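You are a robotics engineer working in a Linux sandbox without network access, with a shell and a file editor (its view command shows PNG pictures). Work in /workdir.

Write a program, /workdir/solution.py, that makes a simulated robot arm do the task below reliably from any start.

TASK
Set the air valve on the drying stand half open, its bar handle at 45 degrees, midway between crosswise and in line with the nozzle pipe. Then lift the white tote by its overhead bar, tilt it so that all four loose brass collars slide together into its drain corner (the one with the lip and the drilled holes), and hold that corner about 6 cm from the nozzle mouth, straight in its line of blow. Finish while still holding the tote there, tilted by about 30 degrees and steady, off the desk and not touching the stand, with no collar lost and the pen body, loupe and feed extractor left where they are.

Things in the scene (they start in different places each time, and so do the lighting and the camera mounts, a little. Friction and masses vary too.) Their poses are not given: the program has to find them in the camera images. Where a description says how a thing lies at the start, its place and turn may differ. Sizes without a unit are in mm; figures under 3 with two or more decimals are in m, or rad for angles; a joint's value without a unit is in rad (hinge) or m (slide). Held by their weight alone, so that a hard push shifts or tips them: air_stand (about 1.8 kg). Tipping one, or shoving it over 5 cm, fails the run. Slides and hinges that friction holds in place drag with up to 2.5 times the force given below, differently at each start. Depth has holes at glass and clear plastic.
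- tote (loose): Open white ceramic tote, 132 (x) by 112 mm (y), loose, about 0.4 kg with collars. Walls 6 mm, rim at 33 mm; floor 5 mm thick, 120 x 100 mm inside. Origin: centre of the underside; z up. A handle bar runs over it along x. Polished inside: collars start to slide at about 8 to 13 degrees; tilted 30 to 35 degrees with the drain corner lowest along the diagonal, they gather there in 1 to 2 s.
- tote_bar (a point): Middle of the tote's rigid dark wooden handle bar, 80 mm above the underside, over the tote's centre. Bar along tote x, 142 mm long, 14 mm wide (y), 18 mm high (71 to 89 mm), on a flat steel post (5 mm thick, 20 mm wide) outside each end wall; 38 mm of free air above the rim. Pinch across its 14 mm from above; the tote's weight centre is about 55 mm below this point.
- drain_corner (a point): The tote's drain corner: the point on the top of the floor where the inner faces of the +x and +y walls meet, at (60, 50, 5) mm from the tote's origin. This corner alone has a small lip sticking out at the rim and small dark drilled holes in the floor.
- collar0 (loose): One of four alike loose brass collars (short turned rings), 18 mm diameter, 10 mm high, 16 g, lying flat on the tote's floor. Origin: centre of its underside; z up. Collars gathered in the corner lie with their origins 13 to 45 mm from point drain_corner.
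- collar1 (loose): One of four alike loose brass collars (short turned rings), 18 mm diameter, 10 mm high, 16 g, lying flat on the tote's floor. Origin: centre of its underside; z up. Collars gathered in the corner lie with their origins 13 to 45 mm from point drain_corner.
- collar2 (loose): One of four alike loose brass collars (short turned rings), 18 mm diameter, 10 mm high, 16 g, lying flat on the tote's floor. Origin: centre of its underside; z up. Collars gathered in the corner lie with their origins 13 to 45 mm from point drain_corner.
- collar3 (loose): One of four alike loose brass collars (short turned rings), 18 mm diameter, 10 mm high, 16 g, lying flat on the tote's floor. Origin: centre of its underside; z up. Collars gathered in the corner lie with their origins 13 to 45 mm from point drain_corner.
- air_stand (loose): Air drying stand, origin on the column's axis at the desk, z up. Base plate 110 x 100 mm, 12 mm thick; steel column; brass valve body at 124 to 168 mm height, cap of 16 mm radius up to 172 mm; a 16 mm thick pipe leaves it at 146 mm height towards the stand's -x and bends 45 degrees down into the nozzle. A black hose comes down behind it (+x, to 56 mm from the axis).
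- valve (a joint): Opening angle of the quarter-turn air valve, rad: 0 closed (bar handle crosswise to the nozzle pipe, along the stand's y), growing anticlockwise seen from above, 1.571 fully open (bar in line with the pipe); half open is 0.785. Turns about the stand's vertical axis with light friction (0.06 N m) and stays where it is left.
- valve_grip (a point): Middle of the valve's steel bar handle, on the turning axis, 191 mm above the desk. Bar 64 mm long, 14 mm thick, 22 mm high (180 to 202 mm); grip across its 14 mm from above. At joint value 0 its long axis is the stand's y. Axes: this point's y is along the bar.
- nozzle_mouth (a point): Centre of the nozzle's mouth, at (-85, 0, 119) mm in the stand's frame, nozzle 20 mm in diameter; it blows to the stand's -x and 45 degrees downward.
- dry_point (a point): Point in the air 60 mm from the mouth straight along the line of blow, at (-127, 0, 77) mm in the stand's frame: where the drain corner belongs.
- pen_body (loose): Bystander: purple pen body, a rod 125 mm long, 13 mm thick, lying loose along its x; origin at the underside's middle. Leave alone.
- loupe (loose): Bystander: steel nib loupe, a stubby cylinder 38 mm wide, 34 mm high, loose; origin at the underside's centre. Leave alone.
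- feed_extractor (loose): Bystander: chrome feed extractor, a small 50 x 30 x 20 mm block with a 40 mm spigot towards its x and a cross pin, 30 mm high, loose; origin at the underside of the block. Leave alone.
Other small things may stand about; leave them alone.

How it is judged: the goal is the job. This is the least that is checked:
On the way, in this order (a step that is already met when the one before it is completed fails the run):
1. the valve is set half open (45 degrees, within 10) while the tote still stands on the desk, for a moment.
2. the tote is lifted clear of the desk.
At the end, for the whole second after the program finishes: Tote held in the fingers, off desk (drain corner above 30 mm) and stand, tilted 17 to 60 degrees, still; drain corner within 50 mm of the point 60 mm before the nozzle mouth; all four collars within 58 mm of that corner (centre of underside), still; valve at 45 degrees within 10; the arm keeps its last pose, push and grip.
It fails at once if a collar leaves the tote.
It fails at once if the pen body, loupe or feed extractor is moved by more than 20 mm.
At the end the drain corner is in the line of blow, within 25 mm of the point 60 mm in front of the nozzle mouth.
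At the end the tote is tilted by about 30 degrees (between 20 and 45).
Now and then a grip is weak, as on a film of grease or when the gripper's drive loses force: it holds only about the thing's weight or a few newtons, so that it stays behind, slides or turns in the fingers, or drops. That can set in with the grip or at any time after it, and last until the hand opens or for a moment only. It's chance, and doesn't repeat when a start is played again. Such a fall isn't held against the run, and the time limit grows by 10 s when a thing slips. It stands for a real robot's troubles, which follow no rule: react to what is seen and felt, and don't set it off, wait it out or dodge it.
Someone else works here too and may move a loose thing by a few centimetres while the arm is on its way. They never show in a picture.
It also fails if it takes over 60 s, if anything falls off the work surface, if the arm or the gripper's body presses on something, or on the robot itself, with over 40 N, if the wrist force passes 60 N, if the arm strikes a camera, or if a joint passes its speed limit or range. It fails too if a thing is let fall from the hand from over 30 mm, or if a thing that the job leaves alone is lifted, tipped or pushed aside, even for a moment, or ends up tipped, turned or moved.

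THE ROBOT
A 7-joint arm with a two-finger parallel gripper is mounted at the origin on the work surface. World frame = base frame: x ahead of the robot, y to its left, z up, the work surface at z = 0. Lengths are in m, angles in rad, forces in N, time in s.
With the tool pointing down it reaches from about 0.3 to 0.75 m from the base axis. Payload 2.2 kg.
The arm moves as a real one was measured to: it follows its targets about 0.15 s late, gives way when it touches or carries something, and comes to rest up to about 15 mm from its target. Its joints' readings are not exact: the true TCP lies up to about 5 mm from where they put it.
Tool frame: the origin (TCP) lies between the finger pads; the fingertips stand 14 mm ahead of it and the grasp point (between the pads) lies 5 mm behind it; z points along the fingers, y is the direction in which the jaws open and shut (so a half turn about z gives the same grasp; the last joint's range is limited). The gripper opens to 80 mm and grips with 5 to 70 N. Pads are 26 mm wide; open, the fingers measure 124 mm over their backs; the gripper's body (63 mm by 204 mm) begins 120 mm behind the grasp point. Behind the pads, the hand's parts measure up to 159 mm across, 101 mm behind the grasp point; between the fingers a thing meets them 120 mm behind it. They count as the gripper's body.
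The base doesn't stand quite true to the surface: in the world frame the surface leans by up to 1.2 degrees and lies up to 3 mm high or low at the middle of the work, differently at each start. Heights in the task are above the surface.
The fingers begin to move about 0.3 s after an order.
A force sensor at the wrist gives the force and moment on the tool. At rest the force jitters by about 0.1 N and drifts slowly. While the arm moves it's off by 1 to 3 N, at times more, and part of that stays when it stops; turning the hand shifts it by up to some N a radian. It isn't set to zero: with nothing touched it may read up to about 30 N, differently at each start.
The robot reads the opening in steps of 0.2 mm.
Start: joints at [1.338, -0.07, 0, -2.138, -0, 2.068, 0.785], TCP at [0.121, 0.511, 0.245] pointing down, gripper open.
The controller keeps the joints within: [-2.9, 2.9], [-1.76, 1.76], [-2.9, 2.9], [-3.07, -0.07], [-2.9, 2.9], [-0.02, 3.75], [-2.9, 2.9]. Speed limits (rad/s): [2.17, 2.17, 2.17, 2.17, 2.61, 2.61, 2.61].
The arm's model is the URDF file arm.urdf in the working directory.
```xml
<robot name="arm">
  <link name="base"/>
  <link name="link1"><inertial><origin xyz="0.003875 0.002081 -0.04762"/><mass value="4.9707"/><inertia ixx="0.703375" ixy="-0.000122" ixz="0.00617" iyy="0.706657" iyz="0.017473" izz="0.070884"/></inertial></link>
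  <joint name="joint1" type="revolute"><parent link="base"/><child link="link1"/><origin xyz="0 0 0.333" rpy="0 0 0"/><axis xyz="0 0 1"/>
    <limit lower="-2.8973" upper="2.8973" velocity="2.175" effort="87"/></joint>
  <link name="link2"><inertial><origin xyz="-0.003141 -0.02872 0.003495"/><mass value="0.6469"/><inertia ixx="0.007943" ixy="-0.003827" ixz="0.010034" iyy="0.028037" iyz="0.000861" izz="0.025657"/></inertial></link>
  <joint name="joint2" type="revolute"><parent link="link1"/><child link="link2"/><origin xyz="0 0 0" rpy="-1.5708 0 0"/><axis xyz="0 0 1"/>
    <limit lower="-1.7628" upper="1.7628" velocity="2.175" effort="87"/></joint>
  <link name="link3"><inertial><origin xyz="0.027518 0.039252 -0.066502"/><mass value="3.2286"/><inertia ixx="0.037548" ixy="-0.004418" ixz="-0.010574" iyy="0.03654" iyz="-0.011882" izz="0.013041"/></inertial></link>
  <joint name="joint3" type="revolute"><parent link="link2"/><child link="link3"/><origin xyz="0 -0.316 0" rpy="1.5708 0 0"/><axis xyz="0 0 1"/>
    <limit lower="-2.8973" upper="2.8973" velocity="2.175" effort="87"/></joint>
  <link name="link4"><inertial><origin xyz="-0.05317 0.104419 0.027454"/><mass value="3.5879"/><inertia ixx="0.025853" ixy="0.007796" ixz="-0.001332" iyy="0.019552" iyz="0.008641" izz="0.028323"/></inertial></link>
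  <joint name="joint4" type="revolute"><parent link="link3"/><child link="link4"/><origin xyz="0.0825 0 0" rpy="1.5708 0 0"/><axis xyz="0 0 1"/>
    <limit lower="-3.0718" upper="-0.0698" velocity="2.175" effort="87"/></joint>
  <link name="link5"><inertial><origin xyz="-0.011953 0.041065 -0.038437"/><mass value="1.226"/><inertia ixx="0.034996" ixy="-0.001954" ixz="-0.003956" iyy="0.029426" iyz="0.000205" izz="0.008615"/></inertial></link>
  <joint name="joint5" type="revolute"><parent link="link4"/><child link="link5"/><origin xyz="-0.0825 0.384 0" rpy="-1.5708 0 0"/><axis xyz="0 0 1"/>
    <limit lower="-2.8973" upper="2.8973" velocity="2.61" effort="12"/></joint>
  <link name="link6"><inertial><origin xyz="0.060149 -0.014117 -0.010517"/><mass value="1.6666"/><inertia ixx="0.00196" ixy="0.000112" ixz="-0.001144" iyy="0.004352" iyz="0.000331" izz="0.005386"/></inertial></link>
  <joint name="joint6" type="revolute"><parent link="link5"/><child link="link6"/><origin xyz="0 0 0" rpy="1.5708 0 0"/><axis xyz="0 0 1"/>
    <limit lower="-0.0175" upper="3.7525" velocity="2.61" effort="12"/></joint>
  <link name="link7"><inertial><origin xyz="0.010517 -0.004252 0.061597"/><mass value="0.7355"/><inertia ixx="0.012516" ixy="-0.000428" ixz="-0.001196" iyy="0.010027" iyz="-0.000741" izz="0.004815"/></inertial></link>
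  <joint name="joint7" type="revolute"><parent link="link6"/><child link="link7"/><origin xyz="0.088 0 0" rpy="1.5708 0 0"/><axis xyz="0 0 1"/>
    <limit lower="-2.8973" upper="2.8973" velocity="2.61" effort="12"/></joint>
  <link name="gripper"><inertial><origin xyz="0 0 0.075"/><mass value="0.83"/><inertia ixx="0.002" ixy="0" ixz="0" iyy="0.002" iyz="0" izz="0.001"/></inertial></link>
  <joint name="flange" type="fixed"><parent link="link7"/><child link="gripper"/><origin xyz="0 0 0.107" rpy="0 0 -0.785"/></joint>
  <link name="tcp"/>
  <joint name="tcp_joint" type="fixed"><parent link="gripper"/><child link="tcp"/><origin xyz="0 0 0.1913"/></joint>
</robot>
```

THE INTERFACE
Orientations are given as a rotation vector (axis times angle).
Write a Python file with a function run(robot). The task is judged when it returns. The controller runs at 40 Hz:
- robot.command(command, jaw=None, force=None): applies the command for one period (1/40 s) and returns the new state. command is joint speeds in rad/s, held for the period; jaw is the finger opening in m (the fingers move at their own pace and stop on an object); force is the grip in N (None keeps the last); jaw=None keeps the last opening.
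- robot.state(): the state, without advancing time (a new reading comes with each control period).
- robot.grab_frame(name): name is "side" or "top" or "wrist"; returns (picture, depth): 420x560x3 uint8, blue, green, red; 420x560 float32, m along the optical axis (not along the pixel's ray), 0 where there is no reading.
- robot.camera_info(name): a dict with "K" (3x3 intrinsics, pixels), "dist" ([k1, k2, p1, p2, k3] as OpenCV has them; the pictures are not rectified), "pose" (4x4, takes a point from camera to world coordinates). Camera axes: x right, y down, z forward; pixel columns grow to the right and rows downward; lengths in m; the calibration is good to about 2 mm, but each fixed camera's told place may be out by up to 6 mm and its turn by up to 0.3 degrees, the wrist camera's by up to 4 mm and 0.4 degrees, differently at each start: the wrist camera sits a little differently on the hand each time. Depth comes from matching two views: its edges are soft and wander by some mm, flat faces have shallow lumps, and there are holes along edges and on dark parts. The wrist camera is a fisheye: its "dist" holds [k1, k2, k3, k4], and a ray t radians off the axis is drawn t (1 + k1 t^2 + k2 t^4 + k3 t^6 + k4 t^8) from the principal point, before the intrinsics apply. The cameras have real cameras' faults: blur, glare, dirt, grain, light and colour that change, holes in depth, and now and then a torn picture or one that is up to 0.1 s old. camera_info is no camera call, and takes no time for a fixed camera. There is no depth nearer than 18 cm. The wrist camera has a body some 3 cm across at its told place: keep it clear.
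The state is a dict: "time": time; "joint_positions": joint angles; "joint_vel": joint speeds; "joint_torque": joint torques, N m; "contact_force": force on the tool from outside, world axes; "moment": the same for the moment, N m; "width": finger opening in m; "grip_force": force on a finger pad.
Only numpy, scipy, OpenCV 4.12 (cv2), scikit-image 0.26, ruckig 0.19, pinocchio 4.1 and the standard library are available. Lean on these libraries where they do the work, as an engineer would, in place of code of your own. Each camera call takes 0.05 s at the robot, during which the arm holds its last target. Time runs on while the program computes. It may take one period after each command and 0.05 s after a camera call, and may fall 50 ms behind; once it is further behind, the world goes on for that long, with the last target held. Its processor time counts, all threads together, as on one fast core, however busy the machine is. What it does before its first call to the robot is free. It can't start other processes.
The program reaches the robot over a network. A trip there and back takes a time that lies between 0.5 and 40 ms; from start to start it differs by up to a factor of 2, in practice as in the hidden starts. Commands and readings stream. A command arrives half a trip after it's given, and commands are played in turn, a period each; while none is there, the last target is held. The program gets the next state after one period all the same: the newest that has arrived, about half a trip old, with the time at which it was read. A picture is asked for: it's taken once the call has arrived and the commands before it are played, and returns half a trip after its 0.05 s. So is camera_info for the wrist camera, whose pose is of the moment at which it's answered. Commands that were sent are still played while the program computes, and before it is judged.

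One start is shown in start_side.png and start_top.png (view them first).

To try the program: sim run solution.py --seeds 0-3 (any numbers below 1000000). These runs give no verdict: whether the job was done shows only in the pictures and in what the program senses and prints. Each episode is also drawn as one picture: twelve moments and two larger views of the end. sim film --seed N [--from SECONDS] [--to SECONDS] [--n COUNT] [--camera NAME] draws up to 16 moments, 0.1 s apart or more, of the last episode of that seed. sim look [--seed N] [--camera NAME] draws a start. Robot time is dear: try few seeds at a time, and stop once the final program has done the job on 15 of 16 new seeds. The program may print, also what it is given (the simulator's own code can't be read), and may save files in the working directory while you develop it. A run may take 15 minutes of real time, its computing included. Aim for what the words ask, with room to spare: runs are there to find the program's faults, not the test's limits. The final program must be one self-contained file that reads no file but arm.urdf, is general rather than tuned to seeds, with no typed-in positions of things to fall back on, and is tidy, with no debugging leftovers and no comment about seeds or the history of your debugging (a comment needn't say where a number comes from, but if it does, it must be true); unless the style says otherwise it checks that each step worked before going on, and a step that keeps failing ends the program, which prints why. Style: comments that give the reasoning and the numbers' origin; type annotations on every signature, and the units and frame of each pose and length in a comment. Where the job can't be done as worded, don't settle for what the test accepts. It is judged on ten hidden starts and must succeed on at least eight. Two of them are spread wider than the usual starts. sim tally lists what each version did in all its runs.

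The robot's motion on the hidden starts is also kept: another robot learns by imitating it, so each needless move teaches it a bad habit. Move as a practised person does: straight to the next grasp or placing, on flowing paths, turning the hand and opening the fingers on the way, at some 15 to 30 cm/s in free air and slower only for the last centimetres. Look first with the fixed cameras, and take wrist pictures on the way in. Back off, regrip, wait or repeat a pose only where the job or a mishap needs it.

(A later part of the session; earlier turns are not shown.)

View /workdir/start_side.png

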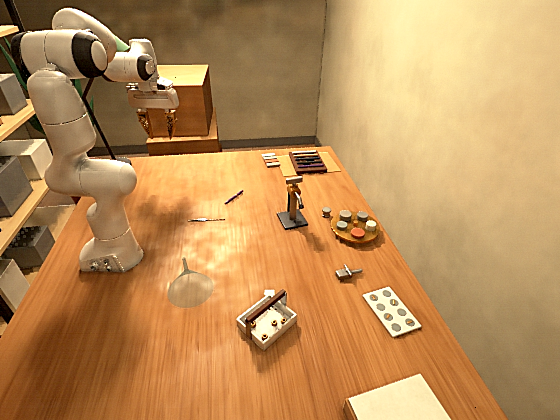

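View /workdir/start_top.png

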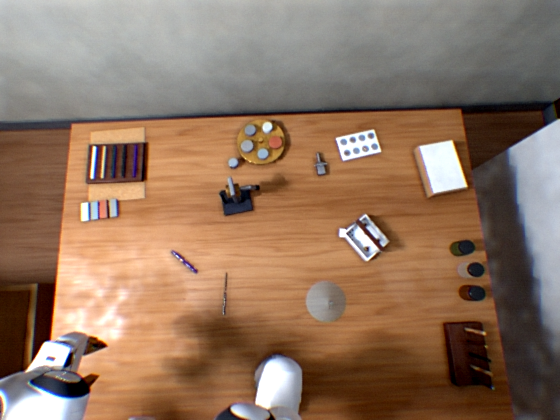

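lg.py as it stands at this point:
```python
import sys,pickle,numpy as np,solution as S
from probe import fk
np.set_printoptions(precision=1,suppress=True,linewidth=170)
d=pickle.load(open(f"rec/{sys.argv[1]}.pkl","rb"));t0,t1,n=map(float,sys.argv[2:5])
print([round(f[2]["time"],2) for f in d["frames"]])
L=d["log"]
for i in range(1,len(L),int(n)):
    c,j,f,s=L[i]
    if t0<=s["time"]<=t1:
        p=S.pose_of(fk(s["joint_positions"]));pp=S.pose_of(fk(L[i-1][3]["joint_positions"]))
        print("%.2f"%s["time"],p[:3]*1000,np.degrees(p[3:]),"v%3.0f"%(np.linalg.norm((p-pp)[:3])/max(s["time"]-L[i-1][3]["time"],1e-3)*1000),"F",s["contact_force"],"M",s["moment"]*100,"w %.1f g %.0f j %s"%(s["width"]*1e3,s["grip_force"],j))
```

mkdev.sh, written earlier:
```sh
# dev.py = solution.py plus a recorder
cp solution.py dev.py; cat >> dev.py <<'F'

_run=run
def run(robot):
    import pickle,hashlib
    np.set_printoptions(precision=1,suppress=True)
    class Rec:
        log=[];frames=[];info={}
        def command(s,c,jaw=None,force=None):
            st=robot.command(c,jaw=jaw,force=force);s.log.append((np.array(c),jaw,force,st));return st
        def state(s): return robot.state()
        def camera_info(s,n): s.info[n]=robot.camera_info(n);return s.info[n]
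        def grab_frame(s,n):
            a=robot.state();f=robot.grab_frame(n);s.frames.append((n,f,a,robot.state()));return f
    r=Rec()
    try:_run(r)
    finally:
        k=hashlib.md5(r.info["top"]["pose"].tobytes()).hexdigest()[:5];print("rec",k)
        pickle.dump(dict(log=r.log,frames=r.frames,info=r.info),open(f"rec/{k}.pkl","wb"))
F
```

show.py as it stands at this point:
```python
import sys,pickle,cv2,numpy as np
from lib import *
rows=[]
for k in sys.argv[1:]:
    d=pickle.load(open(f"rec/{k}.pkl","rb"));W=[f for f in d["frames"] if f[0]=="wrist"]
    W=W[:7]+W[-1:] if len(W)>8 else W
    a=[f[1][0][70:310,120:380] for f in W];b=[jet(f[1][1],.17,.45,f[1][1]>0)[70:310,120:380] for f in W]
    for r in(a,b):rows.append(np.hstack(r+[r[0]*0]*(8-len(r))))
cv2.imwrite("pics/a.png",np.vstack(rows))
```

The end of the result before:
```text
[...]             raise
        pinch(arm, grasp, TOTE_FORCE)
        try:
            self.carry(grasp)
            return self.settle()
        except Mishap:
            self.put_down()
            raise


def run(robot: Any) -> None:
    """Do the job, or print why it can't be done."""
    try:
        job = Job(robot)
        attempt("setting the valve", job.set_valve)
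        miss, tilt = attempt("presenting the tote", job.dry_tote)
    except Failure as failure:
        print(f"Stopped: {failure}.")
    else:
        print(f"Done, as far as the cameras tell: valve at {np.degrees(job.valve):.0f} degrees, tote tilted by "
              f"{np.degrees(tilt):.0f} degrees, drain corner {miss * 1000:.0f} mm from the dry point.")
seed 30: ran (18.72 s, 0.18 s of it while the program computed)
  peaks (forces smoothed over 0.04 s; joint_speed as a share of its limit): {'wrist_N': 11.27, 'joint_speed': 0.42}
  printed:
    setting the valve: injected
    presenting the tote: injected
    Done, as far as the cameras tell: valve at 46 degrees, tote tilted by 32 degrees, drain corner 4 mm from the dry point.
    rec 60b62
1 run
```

```bash
cd /workdir; sim run solution.py --seeds 100-107 | grep -v drawn
cat > ends.py <<'E'
import sys,glob,os,cv2,numpy as np
a=[]
for s in range(int(sys.argv[1]),int(sys.argv[2])+1):
    im=cv2.imread(max(glob.glob(f"pics/film_*_{s}.png"),key=os.path.getmtime))[675:,:600]
    c=cv2.resize(im[150:270,200:340],None,fx=3.4,fy=3.4,interpolation=cv2.INTER_CUBIC);w=cv2.resize(im,(476,357));cv2.putText(w,str(s),(5,50),0,1,(0,255,0),2);a.append(np.vstack([w,c]))
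a+=[a[0]*0]*(-len(a)%4)
cv2.imwrite("pics/a.png",np.vstack([np.hstack(a[i:i+4]) for i in range(0,len(a),4)]))
E
python ends.py 100 107
```

View /workdir/pics/a.png

```text
seed 100: ran (14.47 s)
  peaks (forces smoothed over 0.04 s; joint_speed as a share of its limit): {'wrist_N': 12.57, 'joint_speed': 0.39}
  printed:
    Done, as far as the cameras tell: valve at 46 degrees, tote tilted by 32 degrees, drain corner 1 mm from the dry point.
seed 101: ran (14.42 s)
  peaks (forces smoothed over 0.04 s; joint_speed as a share of its limit): {'wrist_N': 9.96, 'joint_speed': 0.38}
  printed:
    Done, as far as the cameras tell: valve at 46 degrees, tote tilted by 32 degrees, drain corner 2 mm from the dry point.
seed 102: ran (14.84 s, 0.05 s of it while the program computed)
  peaks (forces smoothed over 0.04 s; joint_speed as a share of its limit): {'wrist_N': 11.76, 'joint_speed': 0.4}; upsets: ['air_stand was moved 26 mm at 2.8 s']
  printed:
    Done, as far as the cameras tell: valve at 46 degrees, tote tilted by 32 degrees, drain corner 2 mm from the dry point.
seed 103: ran (14.78 s, 0.11 s of it while the program computed)
  peaks (forces smoothed over 0.04 s; joint_speed as a share of its limit): {'wrist_N': 8.29, 'joint_speed': 0.43}; upsets: ['air_stand was moved 18 mm at 2.8 s']
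  printed:
    Done, as far as the cameras tell: valve at 45 degrees, tote tilted by 32 degrees, drain corner 5 mm from the dry point.
seed 104: ran (14.07 s)
  peaks (forces smoothed over 0.04 s; joint_speed as a share of its limit): {'wrist_N': 9.7, 'joint_speed': 0.36}
  printed:
    Done, as far as the cameras tell: valve at 47 degrees, tote tilted by 32 degrees, drain corner 1 mm from the dry point.
seed 105: ran (18.43 s)
  peaks (forces smoothed over 0.04 s; joint_speed as a share of its limit): {'wrist_N': 11.1, 'joint_speed': 0.42}; upsets: ['air_stand was moved 29 mm at 3.5 s']
  printed:
    the stand has been moved
    Done, as far as the cameras tell: valve at 44 degrees, tote tilted by 33 degrees, drain corner 3 mm from the dry point.
seed 106: ran (15.03 s)
  peaks (forces smoothed over 0.04 s; joint_speed as a share of its limit): {'wrist_N': 9.38, 'joint_speed': 0.43}
  printed:
    Done, as far as the cameras tell: valve at 46 degrees, tote tilted by 32 degrees, drain corner 5 mm from the dry point.
seed 107: ran (14.89 s)
  peaks (forces smoothed over 0.04 s; joint_speed as a share of its limit): {'wrist_N': 14.29, 'joint_speed': 0.4}
  printed:
    Done, as far as the cameras tell: valve at 47 degrees, tote tilted by 32 degrees, drain corner 2 mm from the dry point.
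8 run
```

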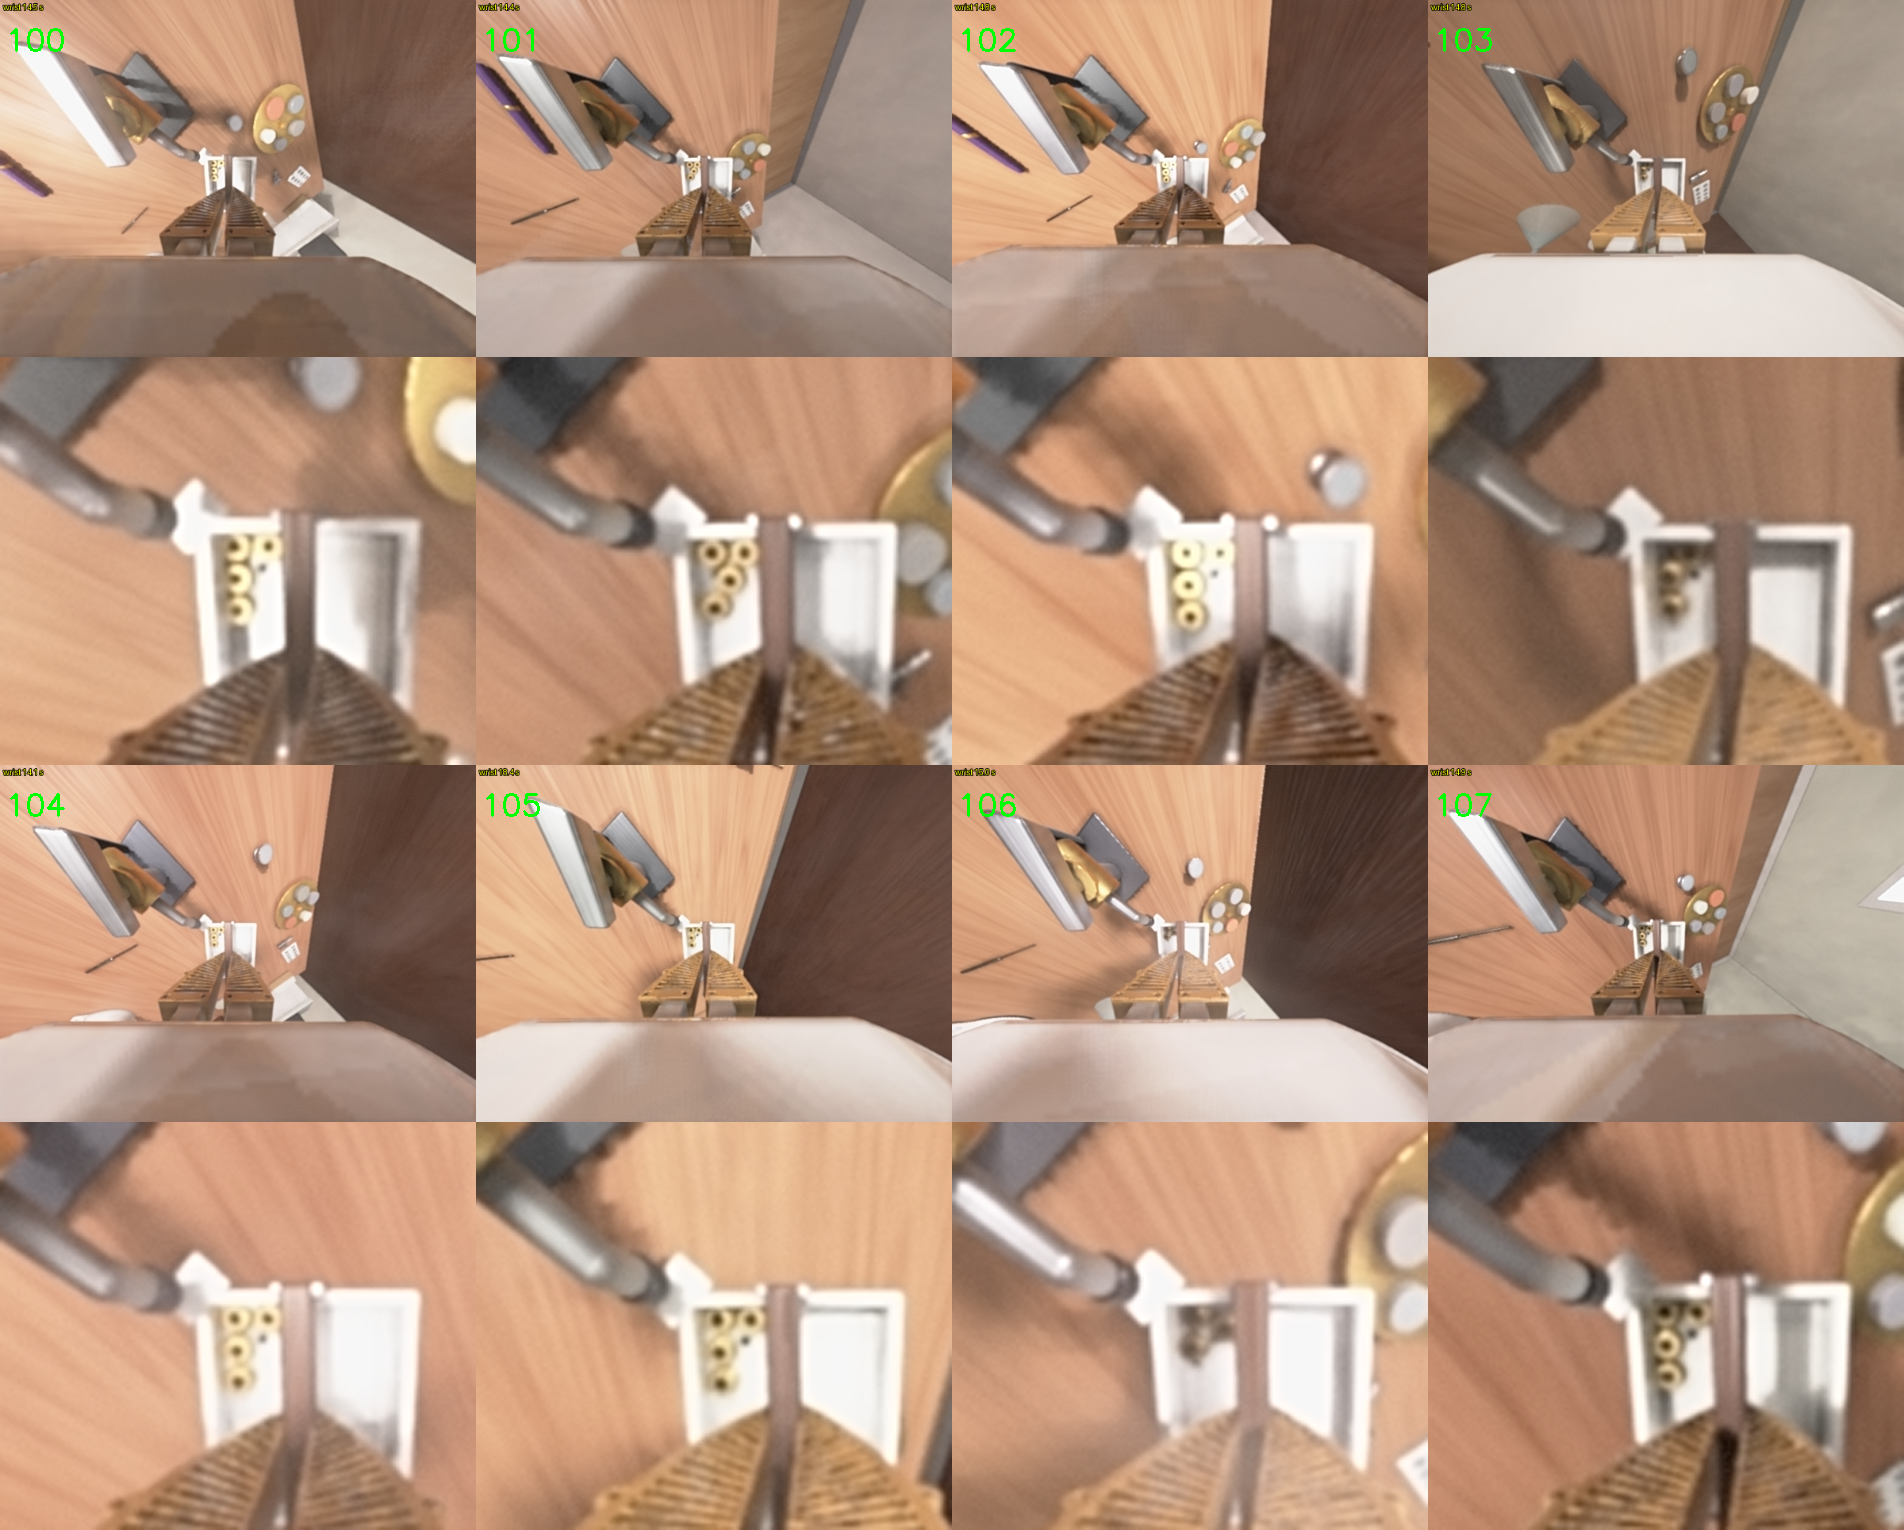

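```bash
cd /workdir; sh mkdev.sh; sim run dev.py --seeds 105 | grep -v drawn; k=$(basename $(ls -t rec/* | head -1) .pkl); python lg.py $k 2.4 7.5 3; python show.py $k; sim film --seed 105 --from 3.0 --to 6.5 --n 12 --camera wrist
```

View /workdir/pics/a.png

```text
seed 105: ran (18.38 s, 0.07 s of it while the program computed)
  peaks (forces smoothed over 0.04 s; joint_speed as a share of its limit): {'wrist_N': 11.15, 'joint_speed': 0.42}; upsets: ['air_stand was moved 29 mm at 3.6 s']
  printed:
    the stand has been moved
    Done, as far as the cameras tell: valve at 44 degrees, tote tilted by 33 degrees, drain corner 4 mm from the dry point.
    rec 4226c
1 run
[0.0, 2.77, 2.86, 5.67, 6.29, 9.89, 14.34, 15.13, 16.52, 16.97]
2.42 [579.2 299.4 273.8] [-1.5 -1.6 34.5] v252 F [ 2.6 -0.3  3.2] M [ 0.3 -4.5 -0.7] w 79.9 g 0 j 0.08
2.49 [594.7 292.6 274.2] [-1.5 -1.5 33.2] v211 F [4.3 1.3 3.4] M [-3.  -8.5  0.8] w 79.9 g 0 j 0.08
2.57 [606.7 287.9 274.1] [-1.3 -1.3 32.3] v151 F [4.7 0.  3.1] M [ -3.6 -11.1  -0.3] w 79.9 g 0 j 0.08
2.64 [614.6 285.9 273.5] [-1.2 -1.1 31.7] v 88 F [ 3.4 -0.2  3.3] M [ -3.5 -12.8   1.9] w 79.9 g 0 j 0.08
2.72 [618.4 286.4 272.3] [-1.  -0.8 31.5] v 44 F [ 3.8 -0.3  3.8] M [ -0.7 -11.4   0.5] w 79.9 g 0 j 0.08
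2.98 [616.7 291.4 255.1] [-0.6  0.6 31.2] v 77 F [3.1 0.4 2.1] M [ 9.5 -0.4  2.9] w 79.9 g 0 j 0.08
3.05 [616.6 291.  252.7] [-0.6  0.8 31.1] v 18 F [3.  0.3 2.7] M [ 8.6 -5.5  1.5] w 79.9 g 0 j 0.08
3.12 [616.8 290.6 252.6] [-0.6  0.8 31.1] v  6 F [3.4 0.3 3.7] M [  9.1 -12.8   1.8] w 79.9 g 0 j 0.08
3.20 [616.8 290.4 252.3] [-0.5  0.9 31. ] v  6 F [3.2 0.4 3.7] M [ 7.6 -8.9  1. ] w 79.9 g 0 j 0.08
3.27 [616.6 290.5 251.2] [-0.4  0.9 31. ] v 22 F [3.3 0.3 4. ] M [ 8.6 -8.5  1.4] w 79.9 g 0 j 0.08
3.35 [616.  290.4 248. ] [-0.3  1.2 31. ] v 56 F [3.2 0.6 4.7] M [ 8.6 -8.3  2.6] w 79.9 g 0 j 0.0
3.42 [615.7 290.4 241.8] [-0.2  1.6 31. ] v 94 F [2.9 0.6 4.3] M [ 7.3 -4.2  0.5] w 79.9 g 0 j 0.0
3.50 [616.8 290.9 233.3] [-0.1  1.8 31.1] v123 F [2.6 0.7 4.1] M [ 8.4 -7.1  1.5] w 79.9 g 0 j 0.0
3.58 [618.9 291.5 223.7] [-0.   1.9 31.4] v133 F [3.2 1.4 3.4] M [ 9.2 -9.1  1.3] w 79.9 g 0 j 0.0
3.65 [621.3 292.  214.3] [ 0.1  2.  31.9] v126 F [3.8 0.9 2.5] M [  7.4 -11.8   2.4] w 78.9 g 0 j 0.0
3.73 [623.7 292.4 206.2] [ 0.1  2.  32.4] v105 F [3.7 0.6 2.4] M [  8.9 -11.3   2.4] w 73.0 g 0 j 0.0
3.80 [625.5 292.8 200.3] [ 0.2  1.9 32.9] v 69 F [3.6 0.4 1.8] M [  8.  -13.    1.9] w 65.9 g 0 j 0.0
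3.88 [626.9 293.2 197.5] [ 0.2  1.8 33.3] v 29 F [3.3 0.6 2.3] M [  6.9 -10.3   3. ] w 58.5 g 0 j 0.0
3.95 [628.  293.9 197.4] [ 0.3  1.6 33.6] v 18 F [3.2 0.5 3.4] M [ 4.8 -5.5  2. ] w 51.0 g 0 j 0.0
4.03 [629.3 294.8 197.8] [ 0.3  1.2 34. ] v 20 F [2.9 0.8 3. ] M [ 5.2 -6.1  2.2] w 43.6 g 0 j 0.0
4.10 [630.5 295.6 198.2] [ 0.3  1.  34.3] v 18 F [3.  0.5 2.9] M [ 5.9 -6.6  1.5] w 36.0 g 0 j 0.0
4.17 [631.6 296.2 198.5] [ 0.3  0.7 34.6] v 15 F [3.  0.3 3.4] M [ 7.  -8.9  1.7] w 28.5 g 0 j 0.0
4.25 [631.3 297.5 198.5] [ 0.4  0.7 34.9] v 31 F [1.2 1.2 3.8] M [14.9 52.2  3.3] w 21.1 g 1 j 0.0
4.33 [630.3 299.6 198.5] [ 0.5  0.6 35.2] v 30 F [0.1 2.3 4. ] M [37.  78.2  4.7] w 13.5 g 3 j 0.0
4.40 [630.3 299.5 198.5] [ 0.5  0.6 35.2] v  3 F [1.1 2.3 3.3] M [53.7 53.9  3.8] w 11.6 g 40 j 0.0
4.47 [630.3 299.5 198.5] [ 0.5  0.6 35.3] v  1 F [1.3 1.5 3.8] M [25.8 45.5  1.6] w 11.6 g 40 j 0.0
4.55 [630.3 299.5 198.5] [ 0.5  0.6 35.3] v  0 F [1.4 1.3 3.9] M [23.8 42.6  2.1] w 11.6 g 40 j 0.0
4.62 [630.2 299.5 198.4] [ 0.5  0.6 35.3] v  2 F [1.2 1.2 5.9] M [16.3 52.4  2.1] w 11.6 g 40 j 0.0
4.70 [630.2 299.5 198.2] [ 0.5  0.6 35.4] v  2 F [0.6 0.7 8.9] M [ 1.5 63.4 -6.6] w 11.6 g 40 j 0.0
4.78 [630.3 299.2 198.1] [ 0.6  0.6 36.3] v  7 F [ 0.9 -0.6 12.3] M [-31.   57.9  -9.1] w 11.6 g 40 j 0.0
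4.85 [630.7 298.6 197.9] [ 0.7  0.4 38.3] v 14 F [ 0.9 -1.4 13.4] M [-60.1  44.8 -15.1] w 11.8 g 40 j 0.0
4.92 [631.5 297.5 197.9] [ 0.8  0.3 41.5] v 20 F [ 1.1 -1.7 14.3] M [-83.9  19.3 -14.4] w 11.8 g 40 j 0.0
5.00 [632.6 296.2 197.8] [ 0.9  0.1 45.4] v 24 F [ 3.  -1.9 13.2] M [-94.4 -15.1 -16.6] w 11.8 g 40 j 0.0
5.08 [634.  294.9 197.8] [ 0.9 -0.1 49.7] v 25 F [ 4.1 -2.2 12.7] M [-104.6  -50.3  -19.5] w 11.8 g 40 j 0.0
5.15 [635.4 293.6 197.8] [ 0.8 -0.3 54.2] v 26 F [ 6.  -1.  12.3] M [-101.5  -95.   -26.6] w 11.8 g 40 j 0.0
5.22 [636.7 292.9 197.8] [ 0.7 -0.5 58.8] v 14 F [ 6.7 -0.6 10.6] M [ -66.  -104.7  -24.4] w 11.8 g 40 j 0.0
5.30 [637.  293.1 197.8] [ 0.6 -0.7 63.2] v  6 F [ 5.3 -0.2  9.6] M [ -43.8 -102.5  -20.6] w 11.8 g 40 j 0.0
5.38 [636.7 293.7 197.8] [ 0.6 -0.8 66.8] v  9 F [4.5 0.  9.7] M [-38.5 -82.4 -17.8] w 11.8 g 40 j 0.0
5.45 [636.6 294.1 197.8] [ 0.6 -0.8 69.4] v  4 F [4.5 0.7 9.4] M [-22.9 -84.7 -21.4] w 11.8 g 40 j 0.0
5.53 [636.6 294.2 197.7] [ 0.6 -0.9 71.1] v  1 F [ 5.1  0.8 10.1] M [-10.2 -88.9 -23.1] w 11.8 g 40 j 0.0
5.60 [636.7 294.2 197.7] [ 0.6 -0.9 72.3] v  2 F [5.2 1.3 9.8] M [ -9.5 -91.1 -21.7] w 11.8 g 40 j 0.0
5.67 [636.9 294.1 197.7] [ 0.6 -0.9 73.1] v  3 F [ 5.4  1.4 10.1] M [ -7.4 -93.  -22. ] w 11.8 g 40 j 0.0
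5.84 [637.1 294.1 197.7] [ 0.5 -1.  73.7] v  1 F [ 4.8  1.  10.4] M [-16.5 -74.8 -21.5] w 11.8 g 40 j 0.0
5.92 [637.2 294.  197.7] [ 0.5 -1.  73.7] v  1 F [ 4.7  1.1 10.4] M [-14.6 -73.1 -20.8] w 11.8 g 40 j 0.0
5.99 [637.2 294.1 197.7] [ 0.5 -1.  73.7] v  1 F [ 3.9  0.6 10.8] M [-22.8 -49.6 -18. ] w 11.8 g 40 j 0.0
6.07 [637.3 294.1 197.7] [ 0.5 -1.  73.9] v  2 F [ 3.8  0.6 10.8] M [-34.8 -49.6 -20.5] w 11.8 g 40 j 0.0
6.14 [637.6 294.  197.7] [ 0.5 -1.  74.7] v  5 F [ 4.   0.2 11. ] M [-35.8 -52.  -20.3] w 11.8 g 40 j 0.0
6.22 [638.1 293.8 197.7] [ 0.5 -1.  75.7] v  6 F [ 4.1  0.3 10.4] M [-37.8 -50.1 -18.7] w 11.8 g 40 j 0.0
6.29 [638.4 293.7 197.7] [ 0.4 -1.  76.4] v  4 F [ 3.9 -0.1 10.5] M [-37.9 -45.3 -20.2] w 11.8 g 40 j 0.0
6.47 [638.7 293.7 197.7] [ 0.4 -1.1 77.1] v  1 F [ 3.9  0.  10.8] M [-42.7 -45.7 -21.3] w 11.8 g 40 j 0.08
6.54 [638.8 293.7 197.7] [ 0.4 -1.1 77.2] v  1 F [ 4.  -0.3 10.7] M [-44.5 -46.2 -19.4] w 11.8 g 40 j 0.08
6.62 [638.8 293.7 197.8] [ 0.4 -1.1 77.2] v  2 F [ 3.6 -0.4  9.3] M [-49.3 -33.9 -18.8] w 11.8 g 40 j 0.08
6.69 [639.  293.8 198. ] [ 0.4 -1.1 77.2] v  4 F [ 2.8 -0.6  5.8] M [-60.5 -10.7 -16.3] w 11.8 g 40 j 0.08
6.77 [639.2 293.8 198.3] [ 0.4 -1.1 77.3] v  6 F [ 1.6 -0.6  3.5] M [-57.4  19.   -5.1] w 13.0 g 8 j 0.08
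6.84 [639.4 294.6 199.1] [ 0.3 -1.2 77.3] v 25 F [2.1 0.7 2.9] M [-4.4 -5.9 -3.9] w 18.7 g 0 j 0.08
6.92 [640.1 296.2 201.2] [ 0.2 -1.3 77.4] v 41 F [2.4 1.6 2.6] M [ 4.1 -0.8 -3.1] w 25.8 g 0 j 0.08
6.99 [640.9 297.3 205.1] [ 0.1 -1.4 77.5] v 65 F [2.7 1.4 2.6] M [ 2.1 -1.3 -3.2] w 33.2 g 0 j 0.08
7.07 [642.1 298.  211.8] [ 0.1 -1.5 77.5] v106 F [1.9 0.7 2.8] M [-1.3 -2.1 -2. ] w 40.7 g 0 j 0.08
7.14 [643.4 298.6 221.7] [ 0.  -1.5 77.5] v144 F [2.8 0.7 2.8] M [ 0.9 -4.6 -3.1] w 48.1 g 0 j 0.08
7.22 [643.9 298.9 233.4] [-0.  -1.5 77.6] v160 F [2.6 0.9 3.5] M [ 4.  -6.3 -2.3] w 55.7 g 0 j 0.08
7.29 [643.2 297.9 244.6] [-0.  -1.5 77.5] v140 F [2.7 1.5 4. ] M [12.6 -7.7 -1.4] w 63.1 g 0 j 0.08
7.37 [641.7 293.9 252.4] [ 0.1 -1.4 77.3] v116 F [1.8 2.1 4.1] M [19.3  1.8 -2.4] w 70.6 g 0 j 0.08
7.44 [640.7 284.9 256.3] [ 0.2 -1.2 76.7] v148 F [2.5 2.2 5.6] M [25.1 -4.4 -0.3] w 77.5 g 0 j 0.08
picture: /workdir/pics/part_1_105.png
```

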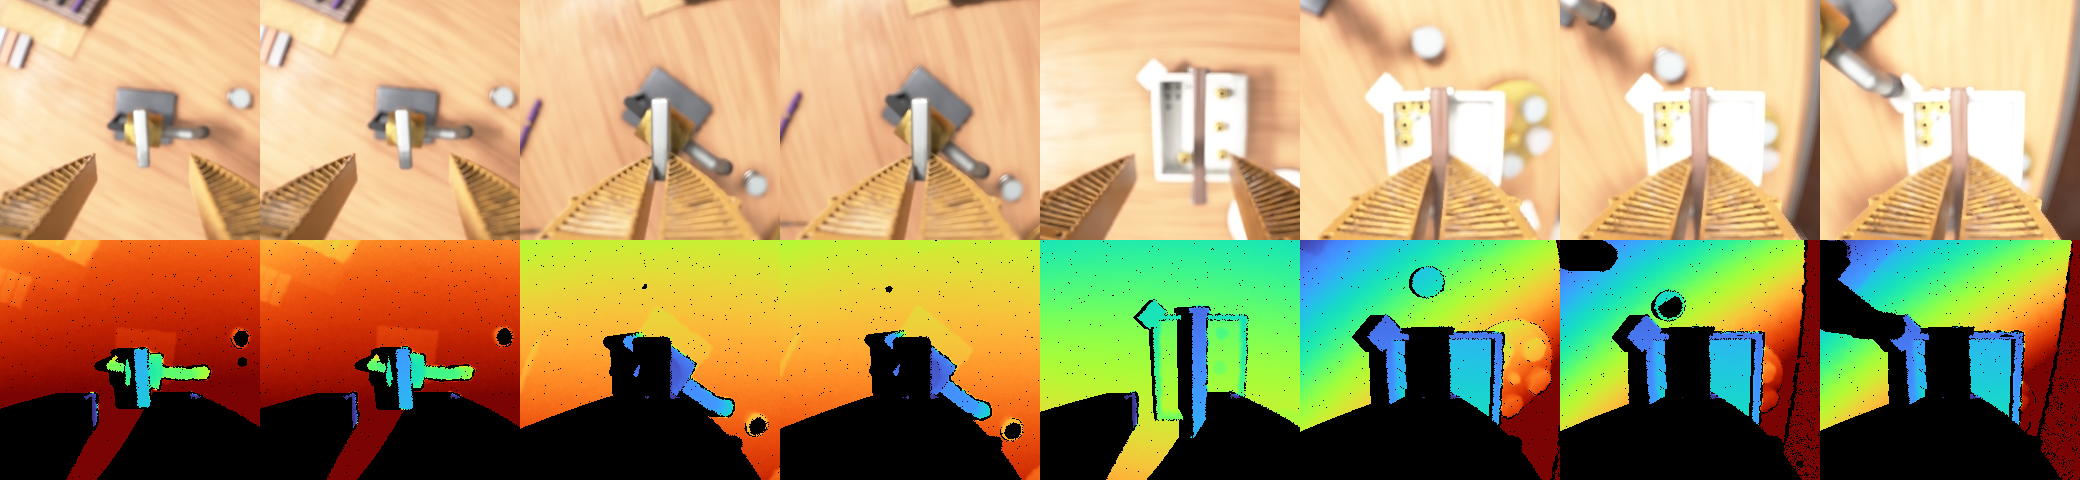

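```bash
cd /workdir && wc -l solution.py && sed -n 1,420p solution.py
```

```bash
cd /workdir && sed -n 420,800p solution.py
```

```bash
cd /workdir && sed -n 800,1200p solution.py
```

```text
1155 solution.py
"""Set the air valve half open, then hold the tilted tote's drain corner in the nozzle's line of blow.

Things are found by fitting simple solids to depth points: roughly from a fixed camera before the arm
moves, then finely from the wrist camera just before each contact, which also catches a thing that
somebody has moved. The hand's path is a sum of overlapping smooth strokes, so that it rounds corners.

Units are m, rad, N and s. A "frame" is a 4x4 matrix from a thing's own axes to the world's, unless
its comment names other axes. A "pose" is the TCP's (x, y, z, lean x, lean y, yaw) in the world: the
hand points down, is turned by yaw about the vertical, and then leans by the rotation vector
(lean x, lean y, 0) in those turned axes. So a held thing keeps its downhill side while the yaw changes.
"""
from __future__ import annotations

from collections import deque
from dataclasses import dataclass
from itertools import cycle, pairwise, product
from typing import Any, Callable, TypeVar

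import cv2
import numpy as np
import pinocchio as pin
from scipy.optimize import least_squares
from scipy.spatial import cKDTree

Array = np.ndarray
Triple = tuple[float, float, float]
Result = TypeVar("Result")

PERIOD = 1 / 40  # s, the controller's
TRIES = 4  # of any one step, before giving up

# From the task's description.
DRY_POINT = np.array([-0.127, 0.0, 0.077])  # m, stand frame
DRAIN_CORNER = np.array([0.060, 0.050, 0.005])  # m, tote frame
BAR_WIDTH = 0.014  # m, of both the valve's handle and the tote's bar
HALF_OPEN = np.radians(45)
JAW_OPEN = 0.080  # m

# Measured with the wrist camera.
PLATE_OFFSET = 0.004  # m, of the base plate's middle along the stand's x

# Chosen.
TILT = np.radians(32)  # inside the 30 to 35 degrees at which the collars are said to gather
DIAGONAL = np.radians(42.5)  # downhill, tote frame: between the floor's diagonal (40) and the corner's bisector
VALVE_TOLERANCE = np.radians(4)  # of the 10 degrees allowed; the rest is for the camera's error
VALVE_TCP_HEIGHT = 0.196  # m, stand frame: the fingertips stay 10 mm above the valve's cap
TOTE_TCP_HEIGHT = 0.075  # m, tote frame: the pads' middle is on the bar's middle
VALVE_FORCE = 40.0  # N: squares the handle between the pads, and lets them press down on it
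VALVE_PRESS = 0.013  # m that the hand is sent below the gripped handle: some 10 N
TOTE_FORCE = 65.0  # N: the tilted tote's weight tries to twist the bar between the pads
FREE_SPEED = 0.28  # m/s, peak in free air
CARRY_SPEED = 0.22  # m/s, peak with the tote
NEAR_SPEED = 0.11  # m/s, peak over the last centimetres
YAW_RATE = 1.1  # rad/s
LEAN_RATE = 0.45  # rad/s: the collars slide and aren't flung


class Failure(Exception):
    """The job can't go on; the text says why."""


class Mishap(Exception):
    """A step went wrong in a way that another try may mend."""


# ---------------------------------------------------------------------------------------- geometry

def frame_of(position: Array | Triple = (0, 0, 0), turn: Array | Triple = (0, 0, 0)) -> Array:
    """Frame from a position (m) and a rotation vector (rad), both in the parent's axes."""
    frame = np.eye(4)
    frame[:3, :3] = pin.exp3(np.asarray(turn, float))
    frame[:3, 3] = position
    return frame


def to_parent(frame: Array, points: Array) -> Array:
    """Points (m) from the frame's own axes into its parent's."""
    return points @ frame[:3, :3].T + frame[:3, 3]


def to_local(frame: Array, points: Array) -> Array:
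    """Points (m) from the parent's axes into the frame's own."""
    return (points - frame[:3, 3]) @ frame[:3, :3]


def wrap(angle: float, period: float = 2 * np.pi) -> float:
    """The angle (rad) brought to within half a period of zero."""
    return (angle + period / 2) % period - period / 2


def yaw_of(frame: Array) -> float:
    """Turn (rad) of the frame's x axis about the vertical."""
    return float(np.arctan2(frame[1, 0], frame[0, 0]))


def turn_between(one: Array, other: Array) -> float:
    """Angle (rad) between two frames' orientations."""
    return float(np.linalg.norm(pin.log3(one[:3, :3] @ other[:3, :3].T)))


def lean_of(axis: Array) -> Array:
    """Horizontal rotation vector (rad, world) that takes the vertical to a unit axis (world)."""
    sine = np.hypot(axis[0], axis[1])
    return np.array([-axis[1], axis[0], 0.0]) * np.arctan2(sine, axis[2]) / max(sine, 1e-9)


POINT_DOWN = frame_of(turn=(np.pi, 0, 0))
HALF_TURN = frame_of(turn=(0, 0, np.pi))


def tool_frame(pose: Array) -> Array:
    """The tool's frame for a pose."""
    return frame_of(pose[:3], (0, 0, pose[5])) @ frame_of(turn=(pose[3], pose[4], 0)) @ POINT_DOWN


def middle_yaw(position: Array) -> float:
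    """Yaw (rad) of a hand at this position (m, world) with the last joint in the middle of its range."""
    return float(np.arctan2(position[1], position[0]) + np.pi / 4)  # the flange is turned by 45 degrees


def pose_of(tool: Array) -> Array:
    """The pose for a tool frame. Its yaw is unwrapped so that the last joint never turns through its stop."""
    lean = lean_of(-tool[:3, 2])
    middle = middle_yaw(tool[:3, 3])
    yaw = middle + wrap(yaw_of(frame_of(turn=-lean) @ tool) - middle)
    return np.r_[tool[:3, 3], (lean @ frame_of(turn=(0, 0, yaw))[:3, :3])[:2], yaw]


# ------------------------------------------------------------------------------------------ shapes
# Signed distances (m) from points (m) in a thing's own frame to its surface. The solids' sizes are
# in mm, from the task's description where it gives them and otherwise read off wrist depth pictures.

def box(points: Array, centre: Triple, half: Triple, yaw: float = 0.0) -> Array:
    """Box with its centre and half sizes in mm, turned by yaw (rad) about its own vertical."""
    x, y, z = (points[:, i] - centre[i] / 1000 for i in range(3))
    if yaw:
        x, y = np.cos(yaw) * x + np.sin(yaw) * y, np.cos(yaw) * y - np.sin(yaw) * x
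    x, y, z = abs(x) - half[0] / 1000, abs(y) - half[1] / 1000, abs(z) - half[2] / 1000
    gap = np.sqrt(np.maximum(x, 0) ** 2 + np.maximum(y, 0) ** 2 + np.maximum(z, 0) ** 2)
    return gap + np.minimum(np.maximum(np.maximum(x, y), z), 0)


def rod(points: Array, start: Triple, end: Triple, radius: float) -> Array:
    """Cylinder with its end points and radius in mm."""
    axis = np.subtract(end, start) / 1000
    half = np.sqrt(axis @ axis) / 2
    offset = points - np.add(start, end) / 2000
    along = offset @ axis / (2 * half)
    across = np.sqrt(np.maximum(np.einsum("ij,ij->i", offset, offset) - along ** 2, 0)) - radius / 1000
    along = abs(along) - half
    return np.hypot(np.maximum(along, 0), np.maximum(across, 0)) + np.minimum(np.maximum(along, across), 0)


def handle_distance(points: Array, valve: float) -> Array:
    """The valve's handle at an opening angle (rad), stand frame."""
    return box(points, (0, 0, 191), (7, 32, 11), valve)


def stand_distance(points: Array) -> Array:
    """The stand. Its handle is a disc here, so that the valve's angle can't be mistaken for the stand's."""
    return np.minimum.reduce([
        box(points, (PLATE_OFFSET * 1000, 0, 6), (55, 50, 6)),  # base plate
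        rod(points, (0, 0, 180), (0, 0, 202), 32),  # the handle's sweep
        rod(points, (0, 0, 0), (0, 0, 172), 16),  # column and cap
        rod(points, (-22, 0, 146), (22, 0, 146), 22),  # valve body
        rod(points, (0, 0, 146), (-61, 0, 146), 8),  # pipe
        rod(points, (-57, 0, 147), (-85, 0, 119), 9),  # nozzle
        rod(points, (22, 0, 146), (50, 0, 133), 6),  # hose
        rod(points, (48, 0, 134), (50, 0, 12), 6),
    ])


def lip_distance(points: Array) -> Array:
    """The top of the lip at the tote's drain corner."""
    return box(points, (66, 57, 33), (12, 13, 0), np.pi / 4)


def tote_distance(points: Array) -> Array:
    """The whole tote, without the collars."""
    folded = np.c_[abs(points[:, :2]), points[:, 2]]  # walls and posts come in mirrored pairs
    return np.minimum.reduce([
        box(points, (0, 0, 80), (71, 7, 9)),  # bar
        box(points, (0, 0, 5), (66, 56, 0)),  # the floor's top only, or points might fit its underside
        box(folded, (63, 0, 16.5), (2, 56, 16.5)),  # end walls, as thin as they show in depth
        box(folded, (0, 53, 16.5), (65, 3, 16.5)),  # side walls
        box(folded, (68.5, 0, 50), (2.5, 10, 39)),  # posts
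        lip_distance(points),
    ])


def hand_distance(points: Array) -> Array:
    """The closed hand and its camera, tool frame."""
    return np.minimum.reduce([
        box(points, (0, 0, -45), (14, 32, 59)),  # fingers
        box(points, (0, 0, -112), (25, 80, 14)),  # their mounts
        box(points, (0, 0, -170), (32, 102, 45)),  # body
        box(points, (70, 15, -171), (18, 18, 18)),  # camera
    ])


def line(start: Triple, end: Triple, count: int) -> Array:
    """Evenly spread points (m) between two points in mm."""
    return np.linspace(start, end, count) / 1000


class Shape:
    """A thing that stands on the desk, with what is needed to search depth points for it."""

    CELL = 0.004  # m, of the table of distances
    RADIUS = 0.16  # m: points this far from the guessed place are looked at
    SHIFT = 0.064  # m: the thing may stand this far from the guessed place, along each axis

    def __init__(self, name: str, distance: Callable[[Array], Array], heights: tuple[float, float],
                 crest: float, landmarks: Array) -> None:
        self.name = name
        self.distance = distance
        self.heights = heights  # m above the desk: the band whose points tell the thing's place and turn
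        self.crest = crest  # m above the desk: few other things rise above this
        self.landmarks = landmarks  # m, own frame: points on top of it that a camera should see
        self.half = int((self.RADIUS + self.SHIFT) / self.CELL) + 2
        across = np.arange(-self.half, self.half + 1) * self.CELL
        up = np.arange(heights[0], heights[1] + self.CELL, self.CELL)
        cells = np.stack(np.meshgrid(up, across, across, indexing="ij"), -1).reshape(-1, 3)[:, [1, 2, 0]]
        self.misfit = np.minimum(abs(distance(cells)), 0.012).astype(np.float32)

    def search(self, points: Array, guess: Array, yaws: Array) -> Array:
        """Best frame on a grid of places round guess (x, y) and of yaws; all in m and rad, desk axes."""
        points = points[(points[:, 2] > self.heights[0]) & (points[:, 2] < self.heights[1])]
        if len(points) < 30:
            raise Mishap(f"too few depth points on the {self.name}")
        points = thin(points, 200)
        side = 2 * self.half + 1
        steps = np.arange(-round(self.SHIFT / self.CELL), round(self.SHIFT / self.CELL) + 1, 2)
        shifts = np.stack(np.meshgrid(steps, steps), -1).reshape(-1, 2)
        trials = []
        for yaw in yaws:
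            frame = frame_of((guess[0], guess[1], 0), (0, 0, yaw))
            cell = np.rint((to_local(frame, points) - (0, 0, self.heights[0])) / self.CELL).astype(int)
            index = (cell + (self.half, self.half, 0)) @ (side, 1, side * side)
            cost = self.misfit[index - (shifts @ (side, 1))[:, None]].sum(1)
            trials.append((cost.min(), frame @ frame_of((*shifts[cost.argmin()] * self.CELL, 0))))
        return min(trials, key=lambda trial: trial[0])[1]

    def coverage(self, points: Array, frame: Array, reach: float) -> float:
        """Share of the landmarks with a point within reach (m); points and frame in the same axes."""
        gaps = cKDTree(points, balanced_tree=False).query(to_parent(frame, self.landmarks))[0]
        return float(np.mean(gaps < reach))


STAND = Shape("stand", stand_distance, (0.110, 0.215), 0.150, np.vstack([
    line((-25, 0, 154), (-60, 0, 154), 6), line((-65, 0, 150), (-78, 0, 138), 3),
    line((0, -6, 202), (0, 6, 202), 3), line((-18, -12, 164), (-18, 12, 164), 3),
    line((28, 0, 149), (44, 0, 142), 2)]))
TOTE = Shape("tote", tote_distance, (0.016, 0.100), 0.060, np.vstack([
    line((-65, 0, 89), (65, 0, 89), 14), line((-63, 53, 33), (63, 53, 33), 7),
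    line((-63, -53, 33), (63, -53, 33), 7)]))
# m, stand frame: the places on the stand that a passing tote or hand would meet first.
STAND_OUTLINE = np.vstack([
    STAND.landmarks, line((-92, 0, 126), (-78, 0, 112), 3), line((-85, -10, 119), (-85, 10, 119), 2),
    line((0, 0, 20), (0, 0, 170), 8), line((56, 0, 20), (56, 0, 130), 6), line((-23, 23, 202), (23, -23, 202), 5)])
ALL_YAWS = np.radians(np.arange(0, 360, 8.0))


# -------------------------------------------------------------------------------------- perception

def thin(points: Array, count: int) -> Array:
    """At most count of the points, evenly spread over the list."""
    return points if len(points) <= count else points[np.linspace(0, len(points) - 1, count).astype(int)]


def around(points: Array, centre: Array, radius: float) -> Array:
    """The points within a horizontal radius of a centre; all in m, in the same axes."""
    return points[(points[:, 0] - centre[0]) ** 2 + (points[:, 1] - centre[1]) ** 2 < radius ** 2]


def outside(points: Array, centre: Array, radius: float) -> Array:
    """The points beyond a horizontal radius of a centre; all in m, in the same axes."""
    return points[(points[:, 0] - centre[0]) ** 2 + (points[:, 1] - centre[1]) ** 2 >= radius ** 2]


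class Camera:
    """Turns one camera's depth pictures into points."""

    def __init__(self, robot: Any, name: str) -> None:
        self.robot, self.name = robot, name
        self.info = robot.camera_info(name)
        # Lens distortion is smooth, so rays are worked out for every seventh pixel and interpolated.
        pixels = np.stack(np.meshgrid(np.arange(3.0, 560, 7), np.arange(3.0, 420, 7)), -1)
        undistort = cv2.fisheye.undistortPoints if name == "wrist" else cv2.undistortPoints
        rays = undistort(pixels.reshape(-1, 1, 2), self.info["K"], self.info["dist"]).reshape(pixels.shape)
        self.rays = np.dstack([cv2.resize(rays, (560, 420)), np.ones((420, 560))]).astype(np.float32)
        # Steepest depth step between neighbours, as a share of the depth. From a fixed camera the
        # thin parts are nearly all edge, so less is thrown away there.
        self.steepest = 0.03 if name == "wrist" else 0.08
        self.usable = np.linalg.norm(self.rays[..., :2], axis=2) < 1.5  # the fisheye's rim is too coarse

    def grab(self) -> tuple[Array, Array, Array]:
        """A colour picture, its depth picture (m) and the sound points in that (m, camera axes)."""
        picture, depth = self.robot.grab_frame(self.name)
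        # Soft depth edges hang in the air between a thing and what is behind it: drop the steep pixels.
        window = np.ones((3, 3), np.uint8)
        step = cv2.dilate(depth, window) - cv2.erode(np.where(depth > 0, depth, np.float32(9)), window)
        keep = np.flatnonzero(self.usable & (depth > 0) & (step < self.steepest * depth))
        return picture, depth, self.rays.reshape(-1, 3).take(keep, 0) * depth.take(keep)[:, None]

    def cast(self, mask: Array) -> Array:
        """Where a fixed camera's rays through the masked pixels meet the desk's level; m, world."""
        pose = self.info["pose"]
        rays = self.rays[mask & self.usable] @ pose[:3, :3].T
        rays = rays[rays[:, 2] < -0.1]
        return pose[:3, 3] - rays * pose[2, 3] / rays[:, 2:]


def desk_frame(points: Array) -> Array:
    """Frame with the desk's surface as its xy plane, from points (m, world) of which most lie on it."""
    points = thin(points[abs(points[:, 2]) < 0.04], 2000)
    if len(points) < 200:
        raise Mishap("the desk isn't in view")
    terms = np.c_[points[:, :2], np.ones(len(points))]
    plane = np.array([0.0, 0.0, np.median(points[:, 2])])
    for band in (0.015, 0.008, 0.005, 0.004):  # m
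        on = abs(terms @ plane - points[:, 2]) < band
        plane = np.linalg.lstsq(terms[on], points[on, 2], rcond=None)[0]
    return frame_of((0, 0, plane[2]), (plane[1], -plane[0], 0))


UPRIGHT = [0, 1, 2, 5]  # of x, y, z and the turns about them: how a thing on the desk can differ
ANY_WAY = [0, 1, 2, 3, 4, 5]


def refine(distance: Callable[[Array], Array], points: Array, frame: Array, free: list[int], noise: float) -> Array:
    """The frame moved along its free axes until the shape fits the points, whose scatter is noise (m)."""
    local = to_local(frame, points)
    local = thin(local[abs(distance(local)) < 0.015], 700)
    if len(local) < 30:
        raise Mishap("too few depth points fit the shape")

    def change(values: Array) -> Array:
        """Frame for changes in the free axes; turns are scaled to their effect 50 mm from the origin."""
        full = np.zeros(6)
        full[free] = values
        return frame_of(full[:3], full[3:] / 0.05)

    fit = least_squares(lambda values: distance(to_local(change(values), local)), np.zeros(len(free)),
                        loss="soft_l1", f_scale=noise, x_scale=0.005, ftol=1e-4, max_nfev=15)
    return frame @ change(fit.x)


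def lip_counts(points: Array, tote: Array) -> tuple[int, int]:
    """Points on the lip's overhang, and on its place at the opposite corner; points and tote in the same axes."""
    counts = []
    for frame in (tote, tote @ HALF_TURN):
        local = to_local(frame, points)
        overhang = (local[:, 0] > 0.069) | (local[:, 1] > 0.059)
        counts.append(int(np.sum(overhang & (lip_distance(local) < 0.010))))
    return counts[0], counts[1]


def spot(shape: Shape, points: Array) -> Array:
    """Frame of the best match to a shape among all the things of its height; m, desk axes."""
    crest = points[(points[:, 2] > shape.crest) & (points[:, 2] < shape.heights[1])]
    cells = np.floor(crest[:, :2] / 0.01).astype(int) + 100  # 1 cm cells, to 1 m from the base
    occupied = np.zeros((200, 200), np.uint8)
    occupied[cells[:, 0], cells[:, 1]] = 1
    labels = cv2.connectedComponents(cv2.dilate(occupied, np.ones((2, 2), np.uint8)))[1][cells[:, 0], cells[:, 1]]
    matches = []
    for label in np.flatnonzero(np.bincount(labels) >= 15):
        guess = np.median(crest[labels == label], 0)
        near = around(points, guess, shape.RADIUS)
        try:
            frame = shape.search(near, guess, ALL_YAWS)
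        except Mishap:
            continue
        # A true match has points on all its landmarks, and no high points beside its shape.
        high = to_local(frame, around(near[near[:, 2] > shape.crest], frame[:3, 3], 0.1))
        explained = np.sum(shape.distance(high) < 0.009) / max(len(high), 1)
        matches.append((shape.coverage(near, frame, 0.02) * explained, frame, near))
    if not matches or max(match[0] for match in matches) < 0.55:
        raise Mishap(f"nothing looks like the {shape.name}")
    _, frame, near = max(matches, key=lambda match: match[0])
    return refine(shape.distance, near[near[:, 2] > shape.heights[0]], frame, [0, 1, 5], 0.004)


class Survey:
    """One look of a fixed camera over the desk."""

    def __init__(self, camera: Camera) -> None:
        self.camera = camera
        self.picture, self.depth, points = camera.grab()
        points = to_parent(camera.info["pose"].astype(np.float32), points)
        radius = np.hypot(points[:, 0], points[:, 1])
        points = points[(radius > 0.22) & (radius < 0.92) & (points[:, 0] > 0)]  # the arm's reach and a margin
        self.desk = desk_frame(points)
        points = to_local(self.desk, points)
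        self.points = points[(points[:, 2] > 0.012) & (points[:, 2] < 0.22)]  # m, desk axes; the hand is higher

    def stand(self) -> Array:
        """The stand's frame."""
        return self.desk @ spot(STAND, self.points)

    def tote(self) -> Array:
        """The tote's frame. Only the lip tells its ends apart."""
        tote = spot(TOTE, self.points)
        here, opposite = lip_counts(around(self.points, tote[:3, 3], TOTE.RADIUS), tote)
        return self.desk @ (tote if here >= opposite else tote @ HALF_TURN)

    def solids(self) -> Array:
        """Points (m, world) on things too tall to be lumps in the desk's depth."""
        return to_parent(self.desk, self.points[self.points[:, 2] > 0.025])

    def glassware(self) -> Array:
        """Points (m, world) over the middles of big holes in the depth, taken for glass 10 cm tall."""
        holes = cv2.erode((self.depth == 0).astype(np.uint8), np.ones((15, 15), np.uint8))
        return self.camera.cast(holes > 0) + (0, 0, 0.10)

    def marks(self) -> Array:
        """Points (m, world) where the colour breaks from the desk's round it: things too flat for depth."""
        smooth = cv2.GaussianBlur(self.picture, (0, 0), 1.0)
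        background = cv2.medianBlur(smooth, 21)
        contrast = cv2.absdiff(smooth, background).sum(2) / (background.sum(2) + 30.0)
```

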